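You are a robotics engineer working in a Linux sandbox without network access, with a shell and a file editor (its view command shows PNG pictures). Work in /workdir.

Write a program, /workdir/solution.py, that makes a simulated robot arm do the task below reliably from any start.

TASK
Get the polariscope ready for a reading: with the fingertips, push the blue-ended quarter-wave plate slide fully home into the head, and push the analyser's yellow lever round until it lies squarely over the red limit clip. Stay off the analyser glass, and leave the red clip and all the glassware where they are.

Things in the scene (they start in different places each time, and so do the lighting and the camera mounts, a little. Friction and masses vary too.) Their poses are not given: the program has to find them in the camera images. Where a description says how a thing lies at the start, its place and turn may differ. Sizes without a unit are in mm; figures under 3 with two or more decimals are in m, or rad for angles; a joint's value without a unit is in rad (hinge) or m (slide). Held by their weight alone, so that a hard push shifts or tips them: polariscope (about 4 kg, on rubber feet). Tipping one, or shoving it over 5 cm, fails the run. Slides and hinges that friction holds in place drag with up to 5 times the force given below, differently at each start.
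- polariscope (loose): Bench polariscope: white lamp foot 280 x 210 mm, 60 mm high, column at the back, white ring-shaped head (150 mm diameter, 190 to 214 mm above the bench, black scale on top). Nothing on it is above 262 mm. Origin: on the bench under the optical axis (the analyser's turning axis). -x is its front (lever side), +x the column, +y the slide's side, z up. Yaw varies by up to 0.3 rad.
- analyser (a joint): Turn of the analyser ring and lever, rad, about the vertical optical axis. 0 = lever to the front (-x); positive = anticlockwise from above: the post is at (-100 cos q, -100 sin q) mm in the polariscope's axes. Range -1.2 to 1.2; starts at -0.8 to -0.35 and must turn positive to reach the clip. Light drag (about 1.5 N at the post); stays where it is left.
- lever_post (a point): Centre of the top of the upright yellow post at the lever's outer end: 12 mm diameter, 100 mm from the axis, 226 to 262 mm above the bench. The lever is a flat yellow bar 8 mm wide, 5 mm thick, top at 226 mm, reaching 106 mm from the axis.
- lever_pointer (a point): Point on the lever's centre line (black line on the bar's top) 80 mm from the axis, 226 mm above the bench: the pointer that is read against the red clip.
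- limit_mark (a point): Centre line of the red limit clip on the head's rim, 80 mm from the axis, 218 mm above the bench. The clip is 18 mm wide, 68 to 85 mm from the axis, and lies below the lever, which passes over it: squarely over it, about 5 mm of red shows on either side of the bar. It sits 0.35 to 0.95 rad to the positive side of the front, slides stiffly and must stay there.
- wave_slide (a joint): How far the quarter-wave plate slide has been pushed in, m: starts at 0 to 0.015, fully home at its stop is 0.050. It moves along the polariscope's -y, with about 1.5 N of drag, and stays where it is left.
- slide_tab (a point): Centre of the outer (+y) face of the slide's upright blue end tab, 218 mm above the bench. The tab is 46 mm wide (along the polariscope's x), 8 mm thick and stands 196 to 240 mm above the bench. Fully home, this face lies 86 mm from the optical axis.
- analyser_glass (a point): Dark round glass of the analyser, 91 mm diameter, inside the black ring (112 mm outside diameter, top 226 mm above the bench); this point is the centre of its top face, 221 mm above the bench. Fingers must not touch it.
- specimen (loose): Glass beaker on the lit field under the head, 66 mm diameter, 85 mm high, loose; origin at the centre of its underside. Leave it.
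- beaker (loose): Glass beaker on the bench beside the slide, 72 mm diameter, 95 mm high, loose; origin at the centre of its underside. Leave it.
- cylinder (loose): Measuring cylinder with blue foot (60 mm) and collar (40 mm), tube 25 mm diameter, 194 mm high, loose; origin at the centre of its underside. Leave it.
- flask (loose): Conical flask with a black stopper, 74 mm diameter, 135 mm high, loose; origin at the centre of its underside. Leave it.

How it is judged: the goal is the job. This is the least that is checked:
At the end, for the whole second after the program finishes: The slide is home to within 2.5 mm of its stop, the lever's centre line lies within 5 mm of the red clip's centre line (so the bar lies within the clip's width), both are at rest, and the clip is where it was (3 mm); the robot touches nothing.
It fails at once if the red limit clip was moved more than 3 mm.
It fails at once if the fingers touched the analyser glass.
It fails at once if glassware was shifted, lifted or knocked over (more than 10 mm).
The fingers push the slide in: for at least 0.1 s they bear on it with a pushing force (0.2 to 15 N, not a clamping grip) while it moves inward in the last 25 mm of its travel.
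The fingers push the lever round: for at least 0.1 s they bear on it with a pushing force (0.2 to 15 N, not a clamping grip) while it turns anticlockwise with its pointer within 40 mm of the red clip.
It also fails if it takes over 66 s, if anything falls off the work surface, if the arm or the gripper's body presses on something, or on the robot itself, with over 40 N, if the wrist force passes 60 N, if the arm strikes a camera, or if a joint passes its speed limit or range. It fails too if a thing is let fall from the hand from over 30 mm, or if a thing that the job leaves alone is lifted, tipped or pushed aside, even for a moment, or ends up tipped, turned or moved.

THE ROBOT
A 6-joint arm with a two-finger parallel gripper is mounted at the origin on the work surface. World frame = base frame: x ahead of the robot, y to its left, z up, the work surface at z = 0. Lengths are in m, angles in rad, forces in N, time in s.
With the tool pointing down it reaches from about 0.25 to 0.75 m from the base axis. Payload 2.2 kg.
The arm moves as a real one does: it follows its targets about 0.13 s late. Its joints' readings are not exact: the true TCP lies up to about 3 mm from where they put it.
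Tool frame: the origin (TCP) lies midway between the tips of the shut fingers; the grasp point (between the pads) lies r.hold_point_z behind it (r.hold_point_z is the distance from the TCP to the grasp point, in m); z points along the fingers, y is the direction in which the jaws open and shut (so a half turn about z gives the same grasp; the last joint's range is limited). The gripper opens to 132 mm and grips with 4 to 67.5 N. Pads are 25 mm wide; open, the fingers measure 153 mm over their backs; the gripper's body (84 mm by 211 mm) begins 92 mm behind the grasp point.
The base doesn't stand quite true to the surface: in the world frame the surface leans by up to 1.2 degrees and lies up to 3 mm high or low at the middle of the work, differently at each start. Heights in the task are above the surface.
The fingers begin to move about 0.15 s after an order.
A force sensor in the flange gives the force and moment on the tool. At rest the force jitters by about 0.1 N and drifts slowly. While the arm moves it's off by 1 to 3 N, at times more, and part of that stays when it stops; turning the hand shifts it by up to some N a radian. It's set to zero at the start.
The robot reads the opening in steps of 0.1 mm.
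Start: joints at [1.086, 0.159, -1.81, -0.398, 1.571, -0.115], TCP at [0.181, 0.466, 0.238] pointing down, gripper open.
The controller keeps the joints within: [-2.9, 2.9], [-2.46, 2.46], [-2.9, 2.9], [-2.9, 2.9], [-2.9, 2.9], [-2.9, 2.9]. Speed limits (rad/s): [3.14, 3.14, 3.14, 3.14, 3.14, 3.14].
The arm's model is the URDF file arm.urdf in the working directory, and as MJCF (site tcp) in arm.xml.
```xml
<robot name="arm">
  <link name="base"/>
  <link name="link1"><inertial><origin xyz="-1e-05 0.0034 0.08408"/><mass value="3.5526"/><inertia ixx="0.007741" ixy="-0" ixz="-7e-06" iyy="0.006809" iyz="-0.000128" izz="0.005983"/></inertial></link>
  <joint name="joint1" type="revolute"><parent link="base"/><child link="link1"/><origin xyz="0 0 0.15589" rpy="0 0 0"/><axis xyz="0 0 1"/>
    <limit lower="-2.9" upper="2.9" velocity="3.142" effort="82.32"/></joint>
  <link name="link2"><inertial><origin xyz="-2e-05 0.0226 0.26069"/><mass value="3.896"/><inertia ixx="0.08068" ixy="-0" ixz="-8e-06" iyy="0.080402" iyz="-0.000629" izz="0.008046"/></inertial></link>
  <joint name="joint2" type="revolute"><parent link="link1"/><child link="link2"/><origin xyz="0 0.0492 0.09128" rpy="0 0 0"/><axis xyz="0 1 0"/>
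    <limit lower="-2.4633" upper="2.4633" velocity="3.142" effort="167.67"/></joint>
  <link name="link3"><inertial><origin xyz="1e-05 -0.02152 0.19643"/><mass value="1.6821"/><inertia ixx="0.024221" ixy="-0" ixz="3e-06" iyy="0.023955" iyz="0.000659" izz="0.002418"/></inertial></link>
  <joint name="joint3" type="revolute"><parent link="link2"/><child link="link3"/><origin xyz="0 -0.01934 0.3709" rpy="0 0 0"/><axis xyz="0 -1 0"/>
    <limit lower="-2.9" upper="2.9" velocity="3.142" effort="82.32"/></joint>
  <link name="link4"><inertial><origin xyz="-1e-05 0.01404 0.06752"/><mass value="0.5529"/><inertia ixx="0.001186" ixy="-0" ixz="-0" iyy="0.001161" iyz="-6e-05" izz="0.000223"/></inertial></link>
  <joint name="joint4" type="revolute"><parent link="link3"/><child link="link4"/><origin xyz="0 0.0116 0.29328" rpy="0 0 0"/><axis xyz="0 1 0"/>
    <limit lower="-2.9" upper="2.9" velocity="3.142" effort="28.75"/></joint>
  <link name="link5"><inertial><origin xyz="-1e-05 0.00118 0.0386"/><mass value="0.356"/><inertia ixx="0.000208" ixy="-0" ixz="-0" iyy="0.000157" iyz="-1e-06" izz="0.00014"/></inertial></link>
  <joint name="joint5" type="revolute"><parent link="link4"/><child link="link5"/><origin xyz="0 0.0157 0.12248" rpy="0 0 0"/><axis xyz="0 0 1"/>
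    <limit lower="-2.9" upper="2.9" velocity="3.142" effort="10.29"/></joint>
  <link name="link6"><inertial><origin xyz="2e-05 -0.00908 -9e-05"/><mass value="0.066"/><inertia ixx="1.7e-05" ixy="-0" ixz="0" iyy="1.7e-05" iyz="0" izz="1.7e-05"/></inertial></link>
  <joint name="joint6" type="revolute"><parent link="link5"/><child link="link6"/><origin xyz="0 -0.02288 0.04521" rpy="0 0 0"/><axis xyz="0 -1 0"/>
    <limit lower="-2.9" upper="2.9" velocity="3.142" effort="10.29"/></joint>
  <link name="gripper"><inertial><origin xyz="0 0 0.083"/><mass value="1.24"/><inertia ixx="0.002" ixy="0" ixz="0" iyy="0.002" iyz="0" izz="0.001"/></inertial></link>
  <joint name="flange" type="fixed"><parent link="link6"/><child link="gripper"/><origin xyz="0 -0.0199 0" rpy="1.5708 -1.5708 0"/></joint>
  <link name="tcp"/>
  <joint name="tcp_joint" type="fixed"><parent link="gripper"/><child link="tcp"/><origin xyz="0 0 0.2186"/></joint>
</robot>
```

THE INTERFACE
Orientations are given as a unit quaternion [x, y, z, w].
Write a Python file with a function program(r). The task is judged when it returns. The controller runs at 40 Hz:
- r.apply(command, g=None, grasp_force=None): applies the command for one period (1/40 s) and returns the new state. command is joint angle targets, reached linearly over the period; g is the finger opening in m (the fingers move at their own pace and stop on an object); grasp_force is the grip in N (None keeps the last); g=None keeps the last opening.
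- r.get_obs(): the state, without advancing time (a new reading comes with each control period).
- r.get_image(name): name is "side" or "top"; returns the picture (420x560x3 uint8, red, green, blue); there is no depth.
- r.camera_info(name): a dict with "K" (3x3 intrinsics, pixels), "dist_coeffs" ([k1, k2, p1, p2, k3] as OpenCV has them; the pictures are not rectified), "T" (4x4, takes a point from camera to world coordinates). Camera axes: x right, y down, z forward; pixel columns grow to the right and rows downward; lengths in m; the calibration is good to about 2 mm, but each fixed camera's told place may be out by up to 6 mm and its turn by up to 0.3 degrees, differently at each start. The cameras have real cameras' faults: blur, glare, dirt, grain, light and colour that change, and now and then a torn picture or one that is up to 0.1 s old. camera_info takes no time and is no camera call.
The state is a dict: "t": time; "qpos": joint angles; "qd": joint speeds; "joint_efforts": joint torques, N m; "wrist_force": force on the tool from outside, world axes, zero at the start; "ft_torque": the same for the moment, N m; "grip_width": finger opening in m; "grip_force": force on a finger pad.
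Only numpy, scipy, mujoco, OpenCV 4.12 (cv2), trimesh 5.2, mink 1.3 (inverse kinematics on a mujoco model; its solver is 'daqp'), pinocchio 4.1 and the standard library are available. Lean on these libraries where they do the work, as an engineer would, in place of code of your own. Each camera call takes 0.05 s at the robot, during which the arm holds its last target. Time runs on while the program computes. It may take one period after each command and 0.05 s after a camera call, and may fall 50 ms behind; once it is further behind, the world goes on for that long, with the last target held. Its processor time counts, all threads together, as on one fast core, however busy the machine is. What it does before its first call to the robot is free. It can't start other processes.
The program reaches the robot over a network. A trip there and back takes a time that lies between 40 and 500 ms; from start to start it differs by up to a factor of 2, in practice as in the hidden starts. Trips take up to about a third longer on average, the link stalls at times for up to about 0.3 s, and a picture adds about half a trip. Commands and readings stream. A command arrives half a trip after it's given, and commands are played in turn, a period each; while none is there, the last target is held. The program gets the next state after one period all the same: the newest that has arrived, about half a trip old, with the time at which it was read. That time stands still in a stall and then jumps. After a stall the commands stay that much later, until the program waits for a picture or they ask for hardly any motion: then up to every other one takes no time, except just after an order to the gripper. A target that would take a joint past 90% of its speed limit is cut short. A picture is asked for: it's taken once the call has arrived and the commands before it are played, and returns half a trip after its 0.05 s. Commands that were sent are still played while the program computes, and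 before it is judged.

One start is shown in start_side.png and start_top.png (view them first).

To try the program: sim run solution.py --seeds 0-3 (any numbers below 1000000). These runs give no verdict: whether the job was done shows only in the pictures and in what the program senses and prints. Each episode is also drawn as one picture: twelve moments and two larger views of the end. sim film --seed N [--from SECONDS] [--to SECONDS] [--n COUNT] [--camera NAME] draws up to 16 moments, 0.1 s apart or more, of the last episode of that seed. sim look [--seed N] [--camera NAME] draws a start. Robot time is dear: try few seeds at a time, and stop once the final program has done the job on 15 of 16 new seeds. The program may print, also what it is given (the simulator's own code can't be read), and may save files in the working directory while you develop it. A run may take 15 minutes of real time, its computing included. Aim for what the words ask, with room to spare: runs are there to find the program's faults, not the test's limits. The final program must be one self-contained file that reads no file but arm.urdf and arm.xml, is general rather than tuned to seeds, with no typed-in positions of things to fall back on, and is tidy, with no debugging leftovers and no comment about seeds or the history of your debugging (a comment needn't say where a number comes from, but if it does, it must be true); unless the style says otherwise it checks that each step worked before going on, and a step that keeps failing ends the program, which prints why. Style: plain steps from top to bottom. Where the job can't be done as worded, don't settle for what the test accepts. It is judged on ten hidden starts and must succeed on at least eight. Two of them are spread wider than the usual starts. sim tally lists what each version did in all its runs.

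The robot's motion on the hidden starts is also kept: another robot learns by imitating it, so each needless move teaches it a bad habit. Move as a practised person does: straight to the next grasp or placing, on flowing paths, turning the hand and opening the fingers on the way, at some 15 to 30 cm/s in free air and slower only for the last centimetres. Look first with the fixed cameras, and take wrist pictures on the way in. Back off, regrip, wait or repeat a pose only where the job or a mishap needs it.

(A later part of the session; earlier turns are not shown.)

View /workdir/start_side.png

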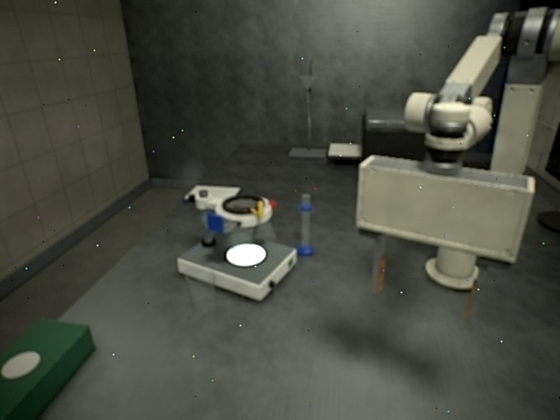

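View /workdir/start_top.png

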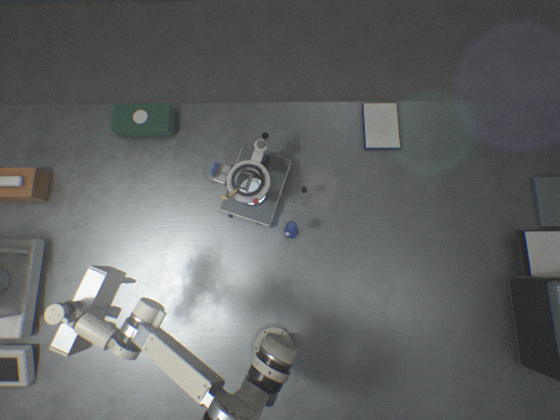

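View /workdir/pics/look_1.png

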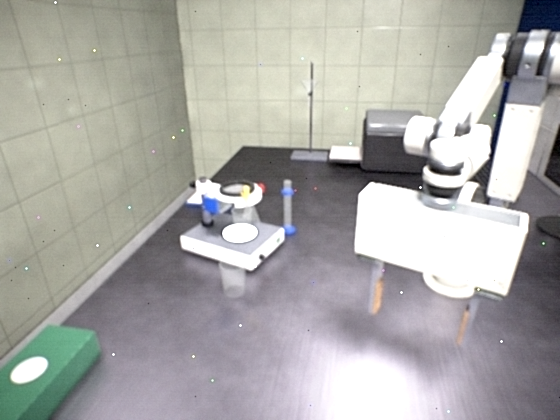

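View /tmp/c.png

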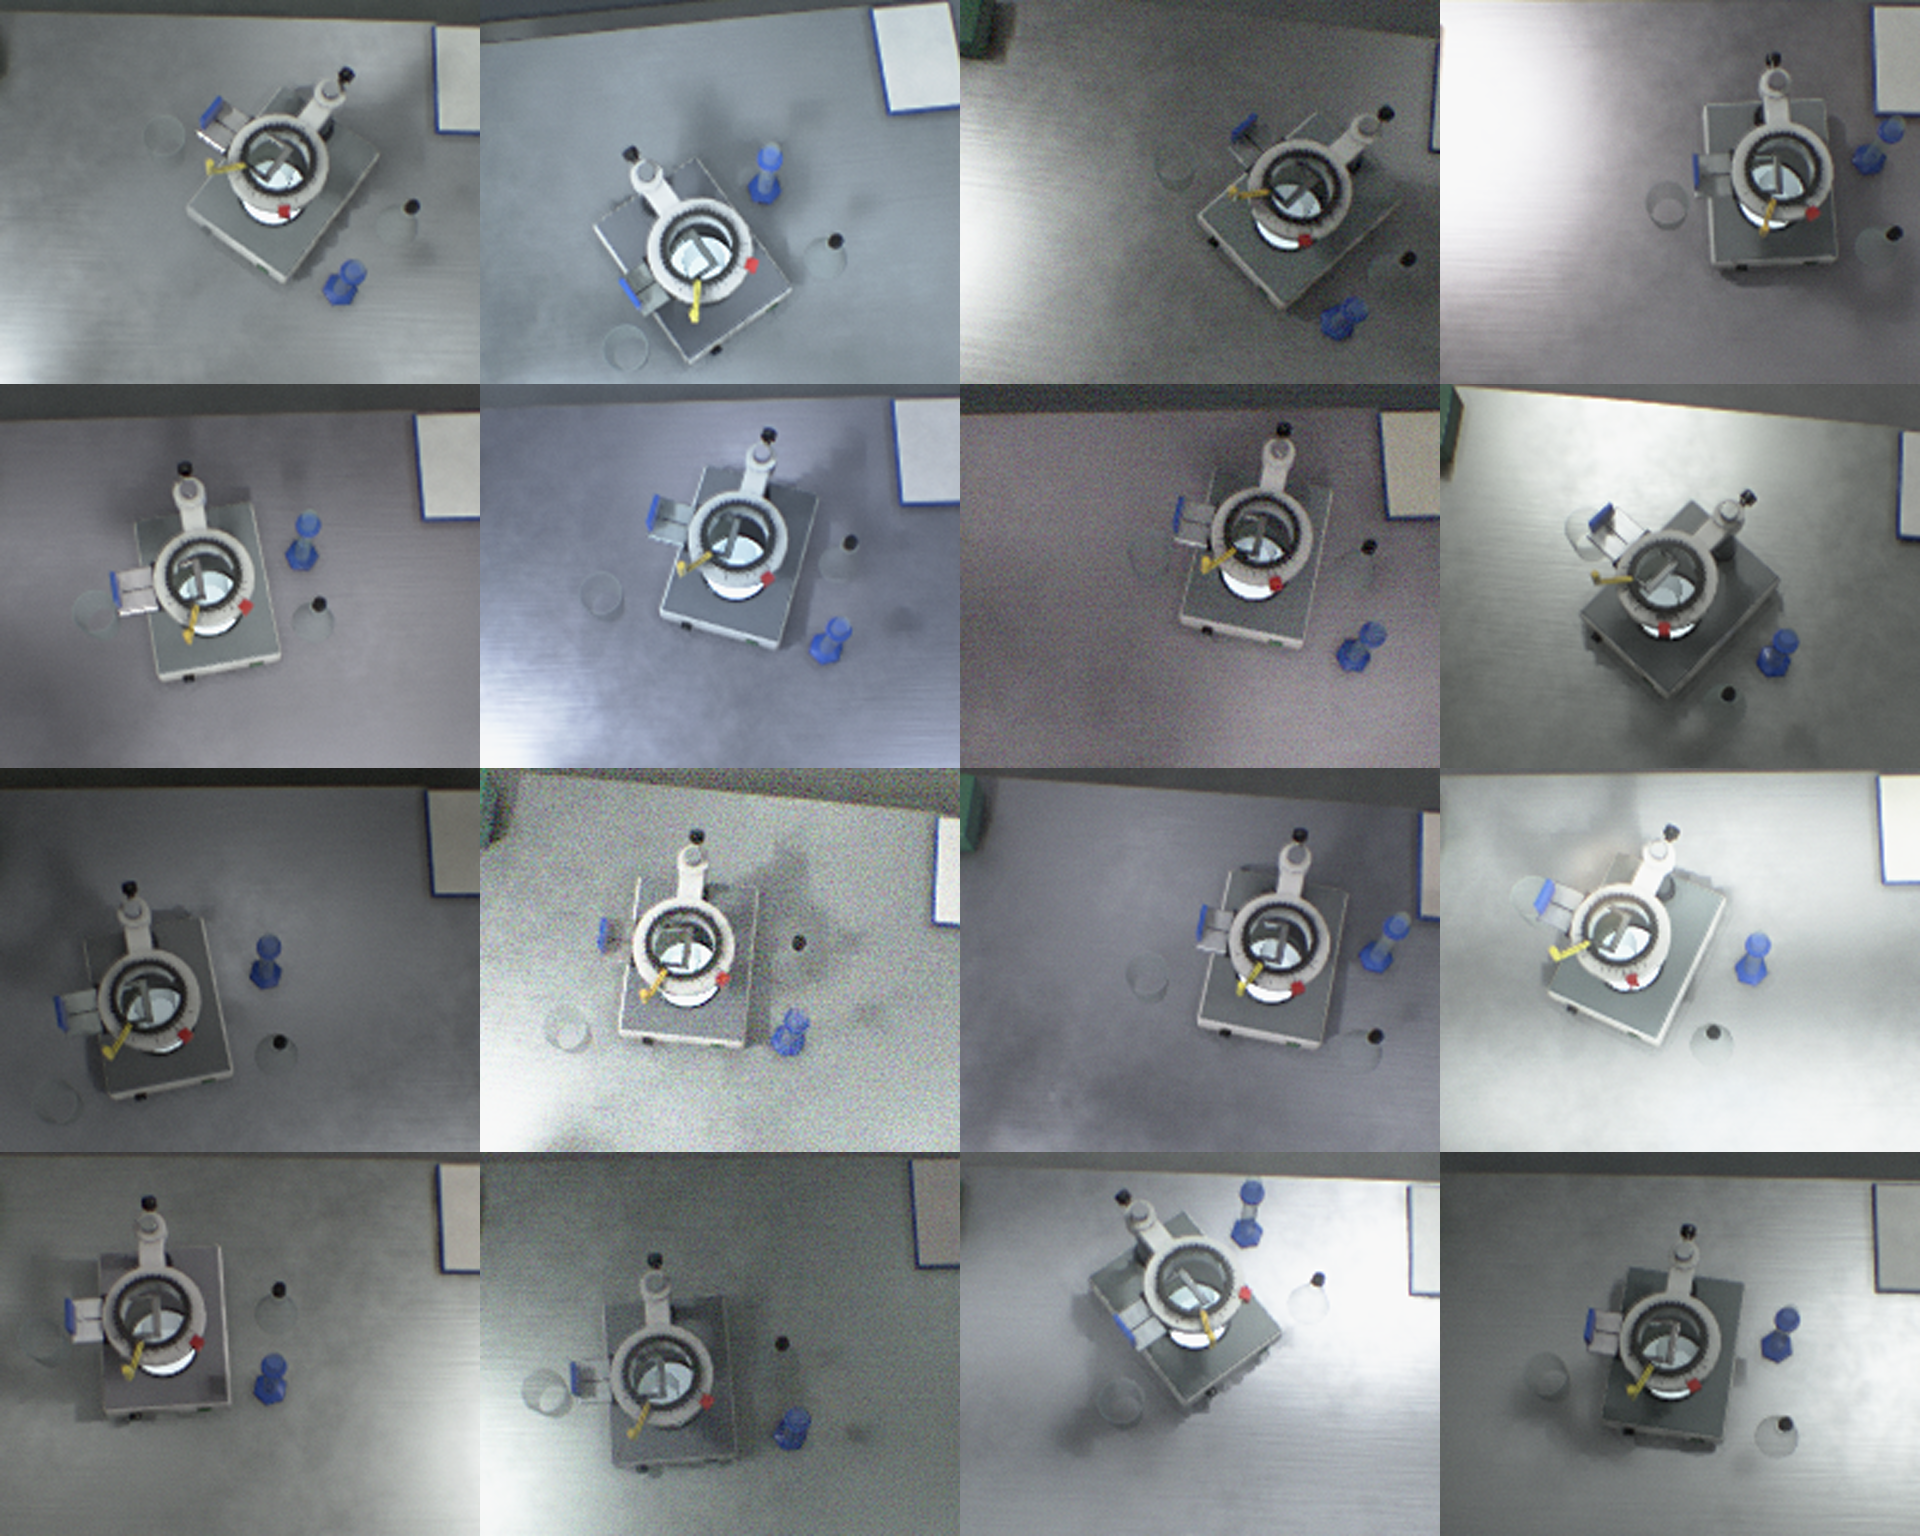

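```bash
cd /workdir; cat > dev/fing.py <<'E'
import numpy as np, mujoco, pickle
from scipy.spatial.transform import Rotation as Ro
m=mujoco.MjModel.from_xml_path('arm.xml'); d=mujoco.MjData(m)
def fk(q):
    d.qpos[:]=q; mujoco.mj_kinematics(m,d); mujoco.mj_comPos(m,d); return d.site_xpos[0].copy(), d.site_xmat[0].reshape(3,3).copy()
def ik(p,R,q):
    q=q.copy();J=np.zeros((6,6))
    for i in range(60):
        a,b=fk(q); mujoco.mj_jacSite(m,d,J[:3],J[3:],0)
        q+=.3*np.linalg.solve(J,np.r_[p-a,Ro.from_matrix(R@b.T).as_rotvec()])
    return q
def program(r):
    q=r.get_obs()['qpos']; p,R=fk(q); print(p,R); out=[]
    for a in (0,1.57):
        q1=ik(np.array([.33,.6,.42]),Ro.from_euler('z',a).as_matrix()@R,q); print(q1)
        for s in np.linspace(0,1,70): r.apply(q+(q1-q)*(3*s*s-2*s**3),g=0)
        for i in range(20): o=r.apply(q1)
        q=q1; print(o)
        out.append((fk(o['qpos']),[r.get_image('side') for i in range(3)]))
    pickle.dump((out,r.camera_info('side')),open('data/fing.pkl','wb'))
E
sim run dev/fing.py --seeds 0; python3 - <<'E'
import pickle,cv2,numpy as np
out,c=pickle.load(open('data/fing.pkl','rb'))
T=np.linalg.inv(c['T']);row=[]
for (p,R),ims in out:
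    im=np.mean(ims,0).astype(np.uint8)
    X,Z=np.meshgrid(np.arange(.12,-.12,-.00025),np.arange(.2,-.03,-.00025))
    P=np.stack([X+p[0],0*X+p[1],Z+p[2]],-1)
    uv=cv2.projectPoints(P.reshape(-1,3),cv2.Rodrigues(T[:3,:3])[0],T[:3,3],c['K'],c['dist_coeffs'])[0].reshape(*X.shape,2).astype(np.float32)
    o=cv2.remap(im,uv,None,cv2.INTER_CUBIC); o[::40,::40]=(0,255,0); o[1::40,::40]=(0,255,0); cv2.circle(o,(480,800),3,(255,0,0));row.append(o)
cv2.imwrite('/tmp/c.png',np.hstack(row)[...,::-1])
E
```

View /tmp/c.png

```text
seed 0: ran (7.07 s)
  peaks (forces smoothed over 0.04 s; joint_speed as a share of its limit): {'wrist_N': 1.18, 'joint_speed': 0.43}
  printed:
    [0.18048945 0.46575468 0.23759638] [[ 3.61421269e-01  9.32402064e-01 -1.02785519e-03]
     [ 9.32400115e-01 -3.61422635e-01 -1.92469031e-03]
     [-2.16607535e-03 -2.62748283e-04 -9.99997620e-01]]
    [ 0.9844619   0.66257184 -0.46832861  0.44206703  1.57058396 -0.21654493]
    {'t': 2.2, 'qpos': array([ 0.98551919,  0.66123974, -0.46974614,  0.44160485,  1.57080858,
           -0.2162465 ]), 'qd': array([-0.00604271,  0.00637295,  0.00714697,  0.00251861,  0.00036912,
           -0.00078521]), 'joint_efforts': array([ -5.39255354, -15.38407084,  17.07157   ,  -1.47468824,
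            -0.21784823,  -0.77350204]), 'wrist_force': array([-0.78791669,  0.80983743, -1.13686136]), 'ft_torque': array([ 0.04390741,  0.00812053, -0.01924087]), 'grip_force': 0.0, 'grip_width': 0.00039600000000000003}
    [ 0.9852137   0.43079155 -0.98658128  0.15321449  1.56862485 -1.78579358]
    {'t': 5.0917, 'qpos': array([ 0.9844384 ,  0.43264416, -0.9847061 ,  0.15467991,  1.56869001,
           -1.78578039]), 'qd': array([ 0.00049145, -0.01233074, -0.01062074, -0.00810174, -0.00033161,
           -0.00109647]), 'joint_efforts': array([ -3.30610541, -33.89635127,   7.28586294,  -4.62274272,
            -0.62335086,  -0.69704663]), 'wrist_force': array([-7.41792309, -4.53341035, -0.59270634]), 'ft_torque': array([-0.15342635,  0.27768152, -0.03741   ]), 'grip_force': 0.0, 'grip_width': 0.00039600000000000003}
seed 0 drawn, picture: /workdir/pics/film_17_0.png
1 run
```

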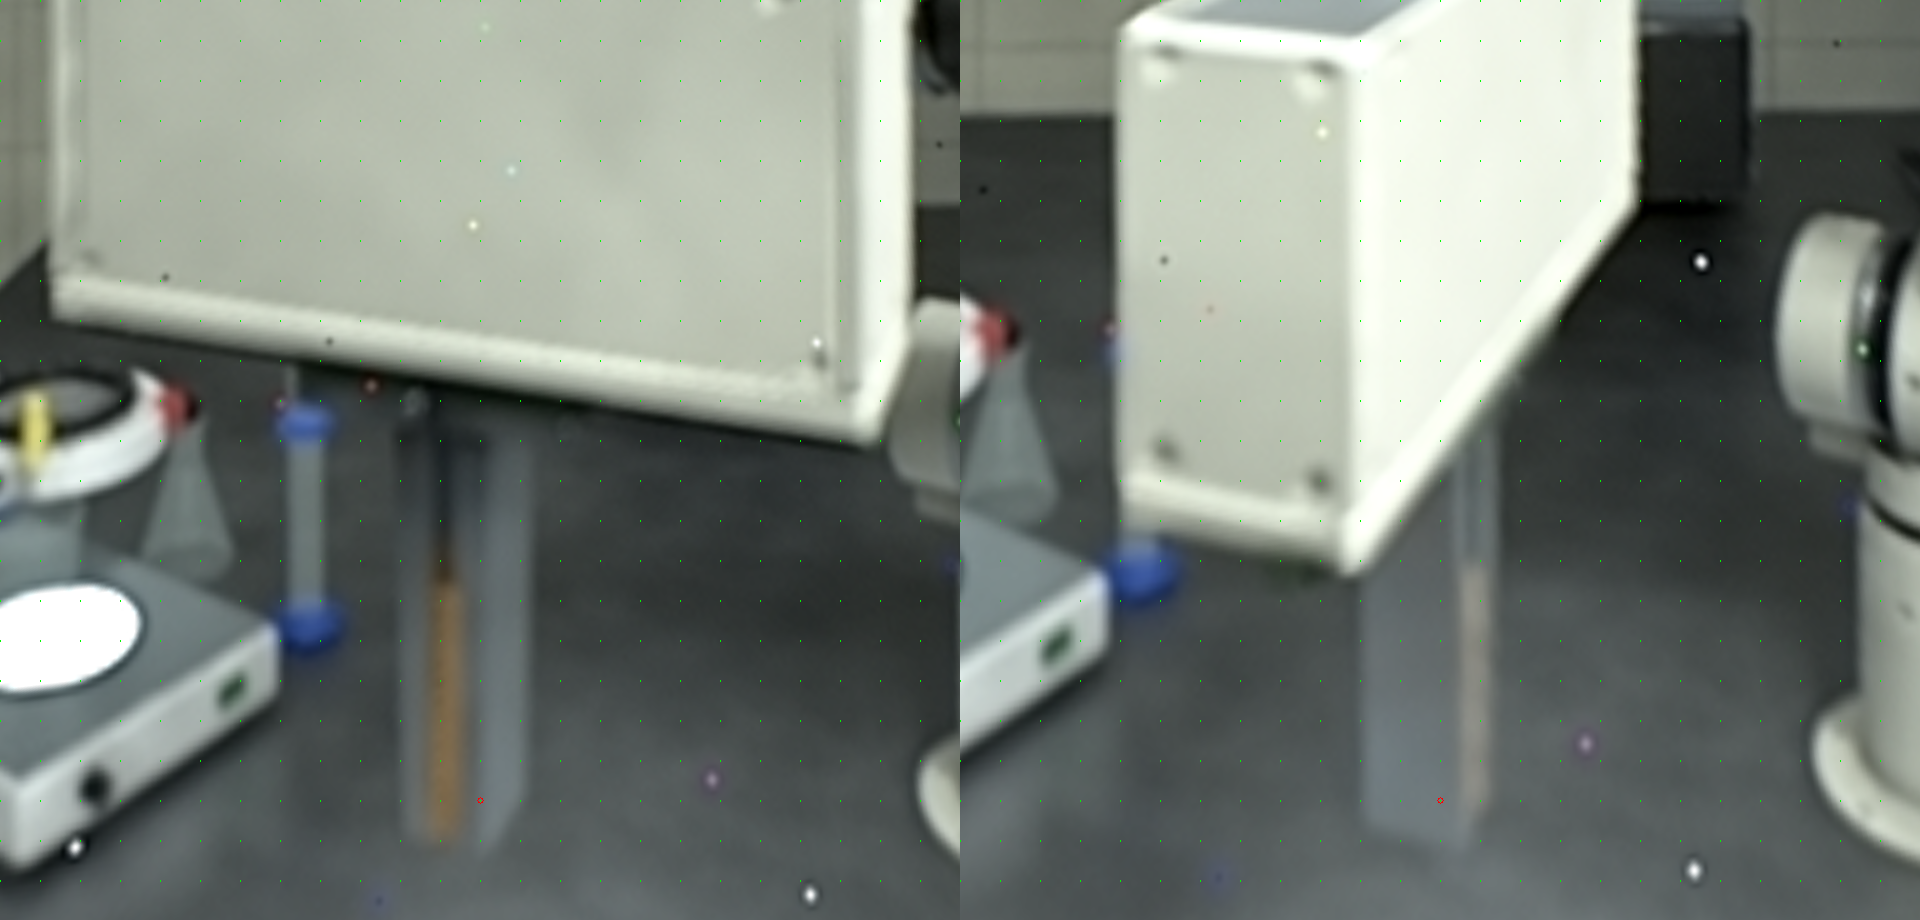

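View /workdir/pics/film_17_0.png

```bash
cd /workdir; cat > dev/vis.py <<'E'
import cv2, numpy as np
from scipy.optimize import least_squares
from scipy.ndimage import gaussian_filter1d
class Failed(Exception): pass
def project(cam, P):
    T=cam['T']; c=(np.asarray(P)-T[:3,3])@T[:3,:3]
    x,y=c[...,0]/c[...,2],c[...,1]/c[...,2]; k1,k2,p1,p2,k3=cam['dist_coeffs']; s=x*x+y*y
    f=1+s*(k1+s*(k2+s*k3))
    d=np.stack([x*f+2*p1*x*y+p2*(s+2*x*x),y*f+p1*(s+2*y*y)+2*p2*x*y],-1)
    return (d@cam['K'][:2,:2].T+cam['K'][:2,2]).astype(np.float32)
def sample(im,cam,xy,z):
    return cv2.remap(im,project(cam,np.dstack([xy,np.full(xy.shape[:2],z)])),None,cv2.INTER_LINEAR)
def ray(a): return -np.stack([np.cos(a),np.sin(a)],-1)
def polar(im,cam,c,ang,rad,z): return sample(im,cam,c+ray(ang)[:,None]*rad[None,:,None],z)
def coarse(im,cam):
    st=.003; g=np.stack(np.meshgrid(np.arange(.15,.95,st),np.arange(-.5,.5,st),indexing='ij'),-1)
    v=np.log(sample(im,cam,g,.22).mean(2)+10)
    k=np.arange(-25,26)*st; r=np.hypot(*np.meshgrid(k,k))
    dark=(r>.047)&(r<.056); li=(r>.062)&(r<.073)
    s=cv2.filter2D(v,-1,li/li.sum()-dark/dark.sum())
    i=np.unravel_index(s.argmax(),s.shape); s2=s[np.linalg.norm(g-g[i],axis=2)>.03].max()
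    return g[i],s.max(),s2
def refine(im,cam,c):
    ang=np.linspace(-np.pi,np.pi,90,endpoint=False); rad=np.arange(.048,.068,.00025)
    for _ in range(2):
        g=gaussian_filter1d(polar(im,cam,c,ang,rad,.22).mean(2),6,axis=1,order=1)
        e=rad[g.argmax(1)]
        f=least_squares(lambda p:ray(ang)@p[:2]+p[2]-e,[0,0,.057],loss='cauchy',f_scale=.0007)
        c=c+f.x[:2]
    return c,f.x[2],np.mean(abs(f.fun)<.0015)
if __name__=='__main__':
  import pickle,time
  out=[]
  for s in range(16):
    d=pickle.load(open(f'data/s{s}.pkl','rb')); cam=d['info']['top']; im=np.mean(d['top'],0).astype(np.float32)
    t=time.time(); c,a,b=coarse(im,cam); c,r,inl=refine(im,cam,c); t=time.time()-t
    print(s,c.round(4),round(a,2),round(b,2),round(r,4),round(inl,2),round(t,3),(np.std([refine(i.astype(np.float32),cam,c)[0] for i in d['top']],0)*1e3).round(2))
    k=np.arange(.155,-.155,-.00065); o=sample(im,cam,np.stack(np.meshgrid(k,k,indexing='ij'),-1)+c,.22); out.append(o)
    ang=np.arange(-np.pi,np.pi,.01)
    w=np.median(polar(im,cam,c,ang,np.arange(.064,.072,.002),.214).reshape(-1,3),0)
    p=polar(im,cam,c,ang,np.arange(.06,.14,.001),.22)*w.mean()/w; p=cv2.GaussianBlur(p,(0,0),2).reshape(-1,3); R,G,B=p.T
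    print('    ',w.round(),[p[x.argmax()].round() for x in (R-np.maximum(G,B)-abs(G-B),np.minimum(R,G)-B,B-np.maximum(R,G))])
  cv2.imwrite('/tmp/c.png',np.vstack([np.hstack(out[i:i+4]) for i in range(0,16,4)])[...,::-1])
E
python3 dev/vis.py
```

View /tmp/c.png

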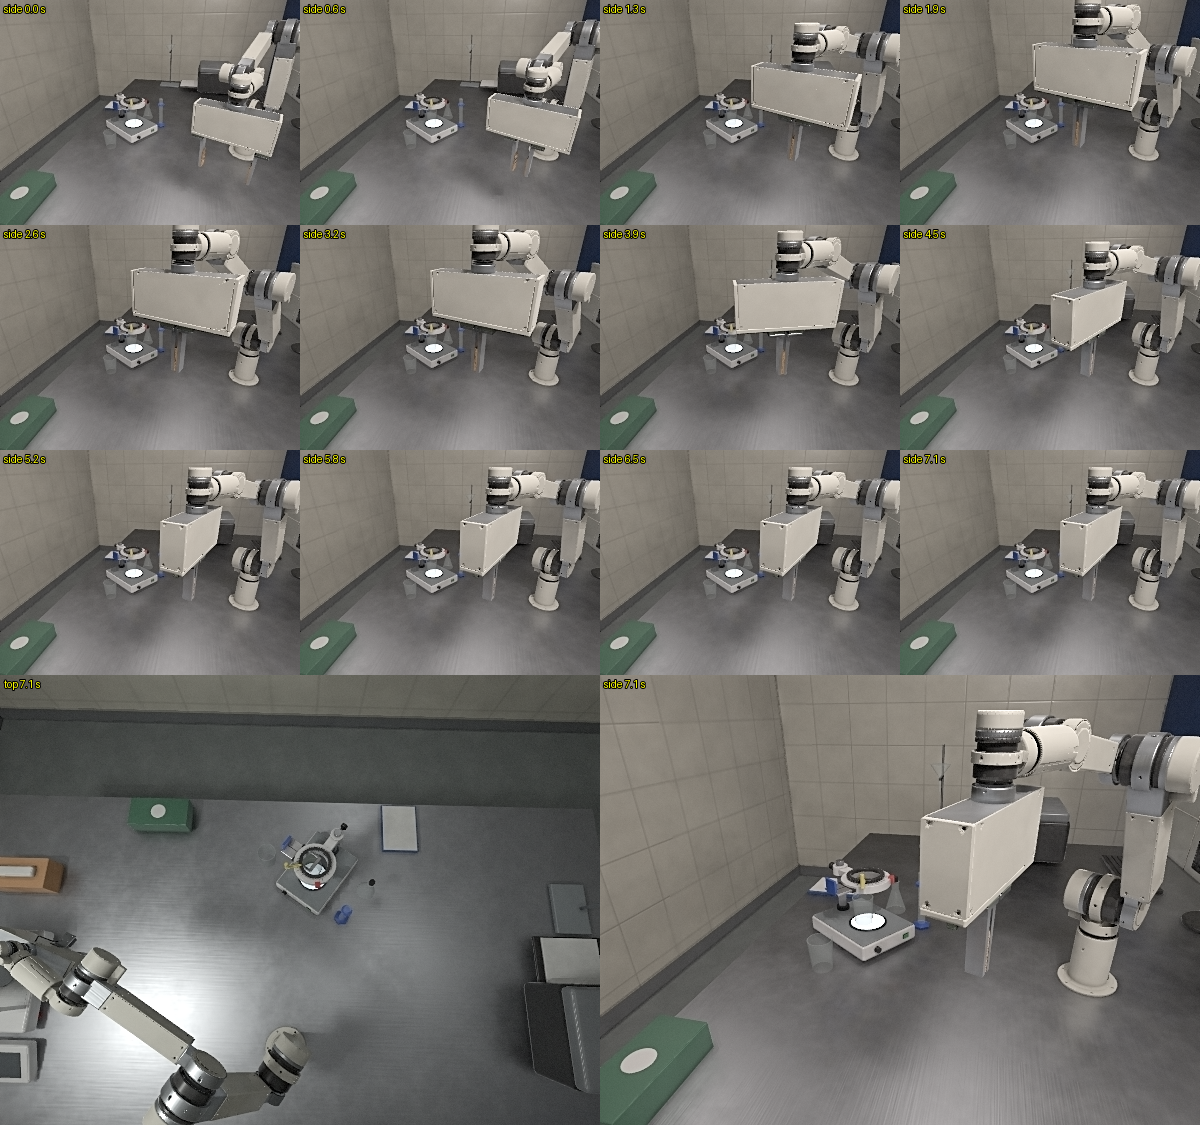

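```text
0 [ 0.6448 -0.0907] 0.86 0.21 0.0572 0.96 0.021 [0.02 0.01]
     [152. 158. 154.] [array([145.,  48.,  49.], dtype=float32), array([169., 158.,  89.], dtype=float32), array([ 56.,  74., 135.], dtype=float32)]
1 [ 0.5213 -0.0128] 0.78 0.19 0.0564 0.96 0.018 [0.03 0.02]
     [207. 218. 222.] [array([218.,  83.,  84.], dtype=float32), array([239., 229., 121.], dtype=float32), array([ 85., 119., 208.], dtype=float32)]
2 [ 0.6122 -0.146 ] 0.96 0.34 0.0572 0.87 0.016 [0.14 0.09]
     [119. 122. 119.] [array([107.,  33.,  33.], dtype=float32), array([136., 119.,  65.], dtype=float32), array([39., 51., 99.], dtype=float32)]
3 [ 0.6083 -0.1912] 0.89 0.21 0.0573 0.91 0.015 [0.01 0.03]
     [142. 146. 143.] [array([122.,  43.,  43.], dtype=float32), array([161., 138.,  77.], dtype=float32), array([ 59.,  71., 118.], dtype=float32)]
4 [0.6191 0.0071] 0.85 0.23 0.0567 0.97 0.015 [0.02 0.01]
     [176. 179. 174.] [array([167.,  63.,  63.], dtype=float32), array([201., 177.,  93.], dtype=float32), array([ 54.,  78., 141.], dtype=float32)]
5 [ 0.6511 -0.0796] 0.79 0.27 0.0569 0.89 0.013 [0.02 0.01]
     [186. 202. 215.] [array([178.,  70.,  72.], dtype=float32), array([233., 205., 113.], dtype=float32), array([ 80., 104., 181.], dtype=float32)]
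6 [ 0.6757 -0.1361] 0.91 0.2 0.057 0.88 0.014 [0.17 0.07]
     [162. 160. 157.] [array([150.,  47.,  47.], dtype=float32), array([197., 177.,  84.], dtype=float32), array([ 57.,  70., 136.], dtype=float32)]
7 [0.5925 0.0073] 0.75 0.33 0.0577 0.81 0.016 [0.04 0.02]
     [161. 164. 161.] [array([151.,  58.,  57.], dtype=float32), array([158., 146.,  87.], dtype=float32), array([ 83., 100., 165.], dtype=float32)]
8 [0.5414 0.1023] 0.89 0.2 0.0569 0.89 0.019 [0.04 0.01]
     [107. 108. 104.] [array([100.,  29.,  29.], dtype=float32), array([128., 119.,  56.], dtype=float32), array([35., 44., 83.], dtype=float32)]
9 [0.6322 0.0431] 0.84 0.22 0.0565 0.92 0.019 [0.17 0.09]
     [227. 229. 225.] [array([201.,  84.,  83.], dtype=float32), array([237., 214., 117.], dtype=float32), array([ 95., 120., 199.], dtype=float32)]
10 [ 0.6418 -0.1188] 0.88 0.19 0.0566 0.94 0.02 [0.01 0.01]
     [173. 172. 172.] [array([147.,  49.,  49.], dtype=float32), array([208., 202., 101.], dtype=float32), array([ 63.,  86., 154.], dtype=float32)]
11 [0.6159 0.0729] 0.56 0.14 0.0569 0.9 0.018 [0.05 0.02]
     [231. 233. 229.] [array([188.,  89.,  90.], dtype=float32), array([237., 234., 141.], dtype=float32), array([123., 157., 239.], dtype=float32)]
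12 [0.6241 0.1102] 0.85 0.2 0.0575 0.88 0.016 [0.03 0.05]
     [140. 139. 136.] [array([119.,  41.,  42.], dtype=float32), array([159., 149.,  75.], dtype=float32), array([ 60.,  73., 123.], dtype=float32)]
13 [0.5511 0.0627] 0.7 0.24 0.0575 0.96 0.015 [0.14 0.08]
     [136. 140. 139.] [array([129.,  53.,  54.], dtype=float32), array([154., 142.,  88.], dtype=float32), array([ 76.,  87., 136.], dtype=float32)]
14 [0.7033 0.0054] 0.69 0.28 0.0578 0.77 0.017 [0.03 0.02]
     [190. 197. 194.] [array([205., 101., 103.], dtype=float32), array([207., 185., 117.], dtype=float32), array([ 73.,  94., 156.], dtype=float32)]
15 [ 0.6165 -0.0202] 0.81 0.25 0.0576 0.87 0.015 [0.05 0.08]
     [136. 141. 137.] [array([127.,  51.,  51.], dtype=float32), array([147., 138.,  68.], dtype=float32), array([ 54.,  68., 123.], dtype=float32)]
[ WARN:0@1.099] global loadsave.cpp:1063 imwrite_ Unsupported depth image for selected encoder is fallbacked to CV_8U.
```

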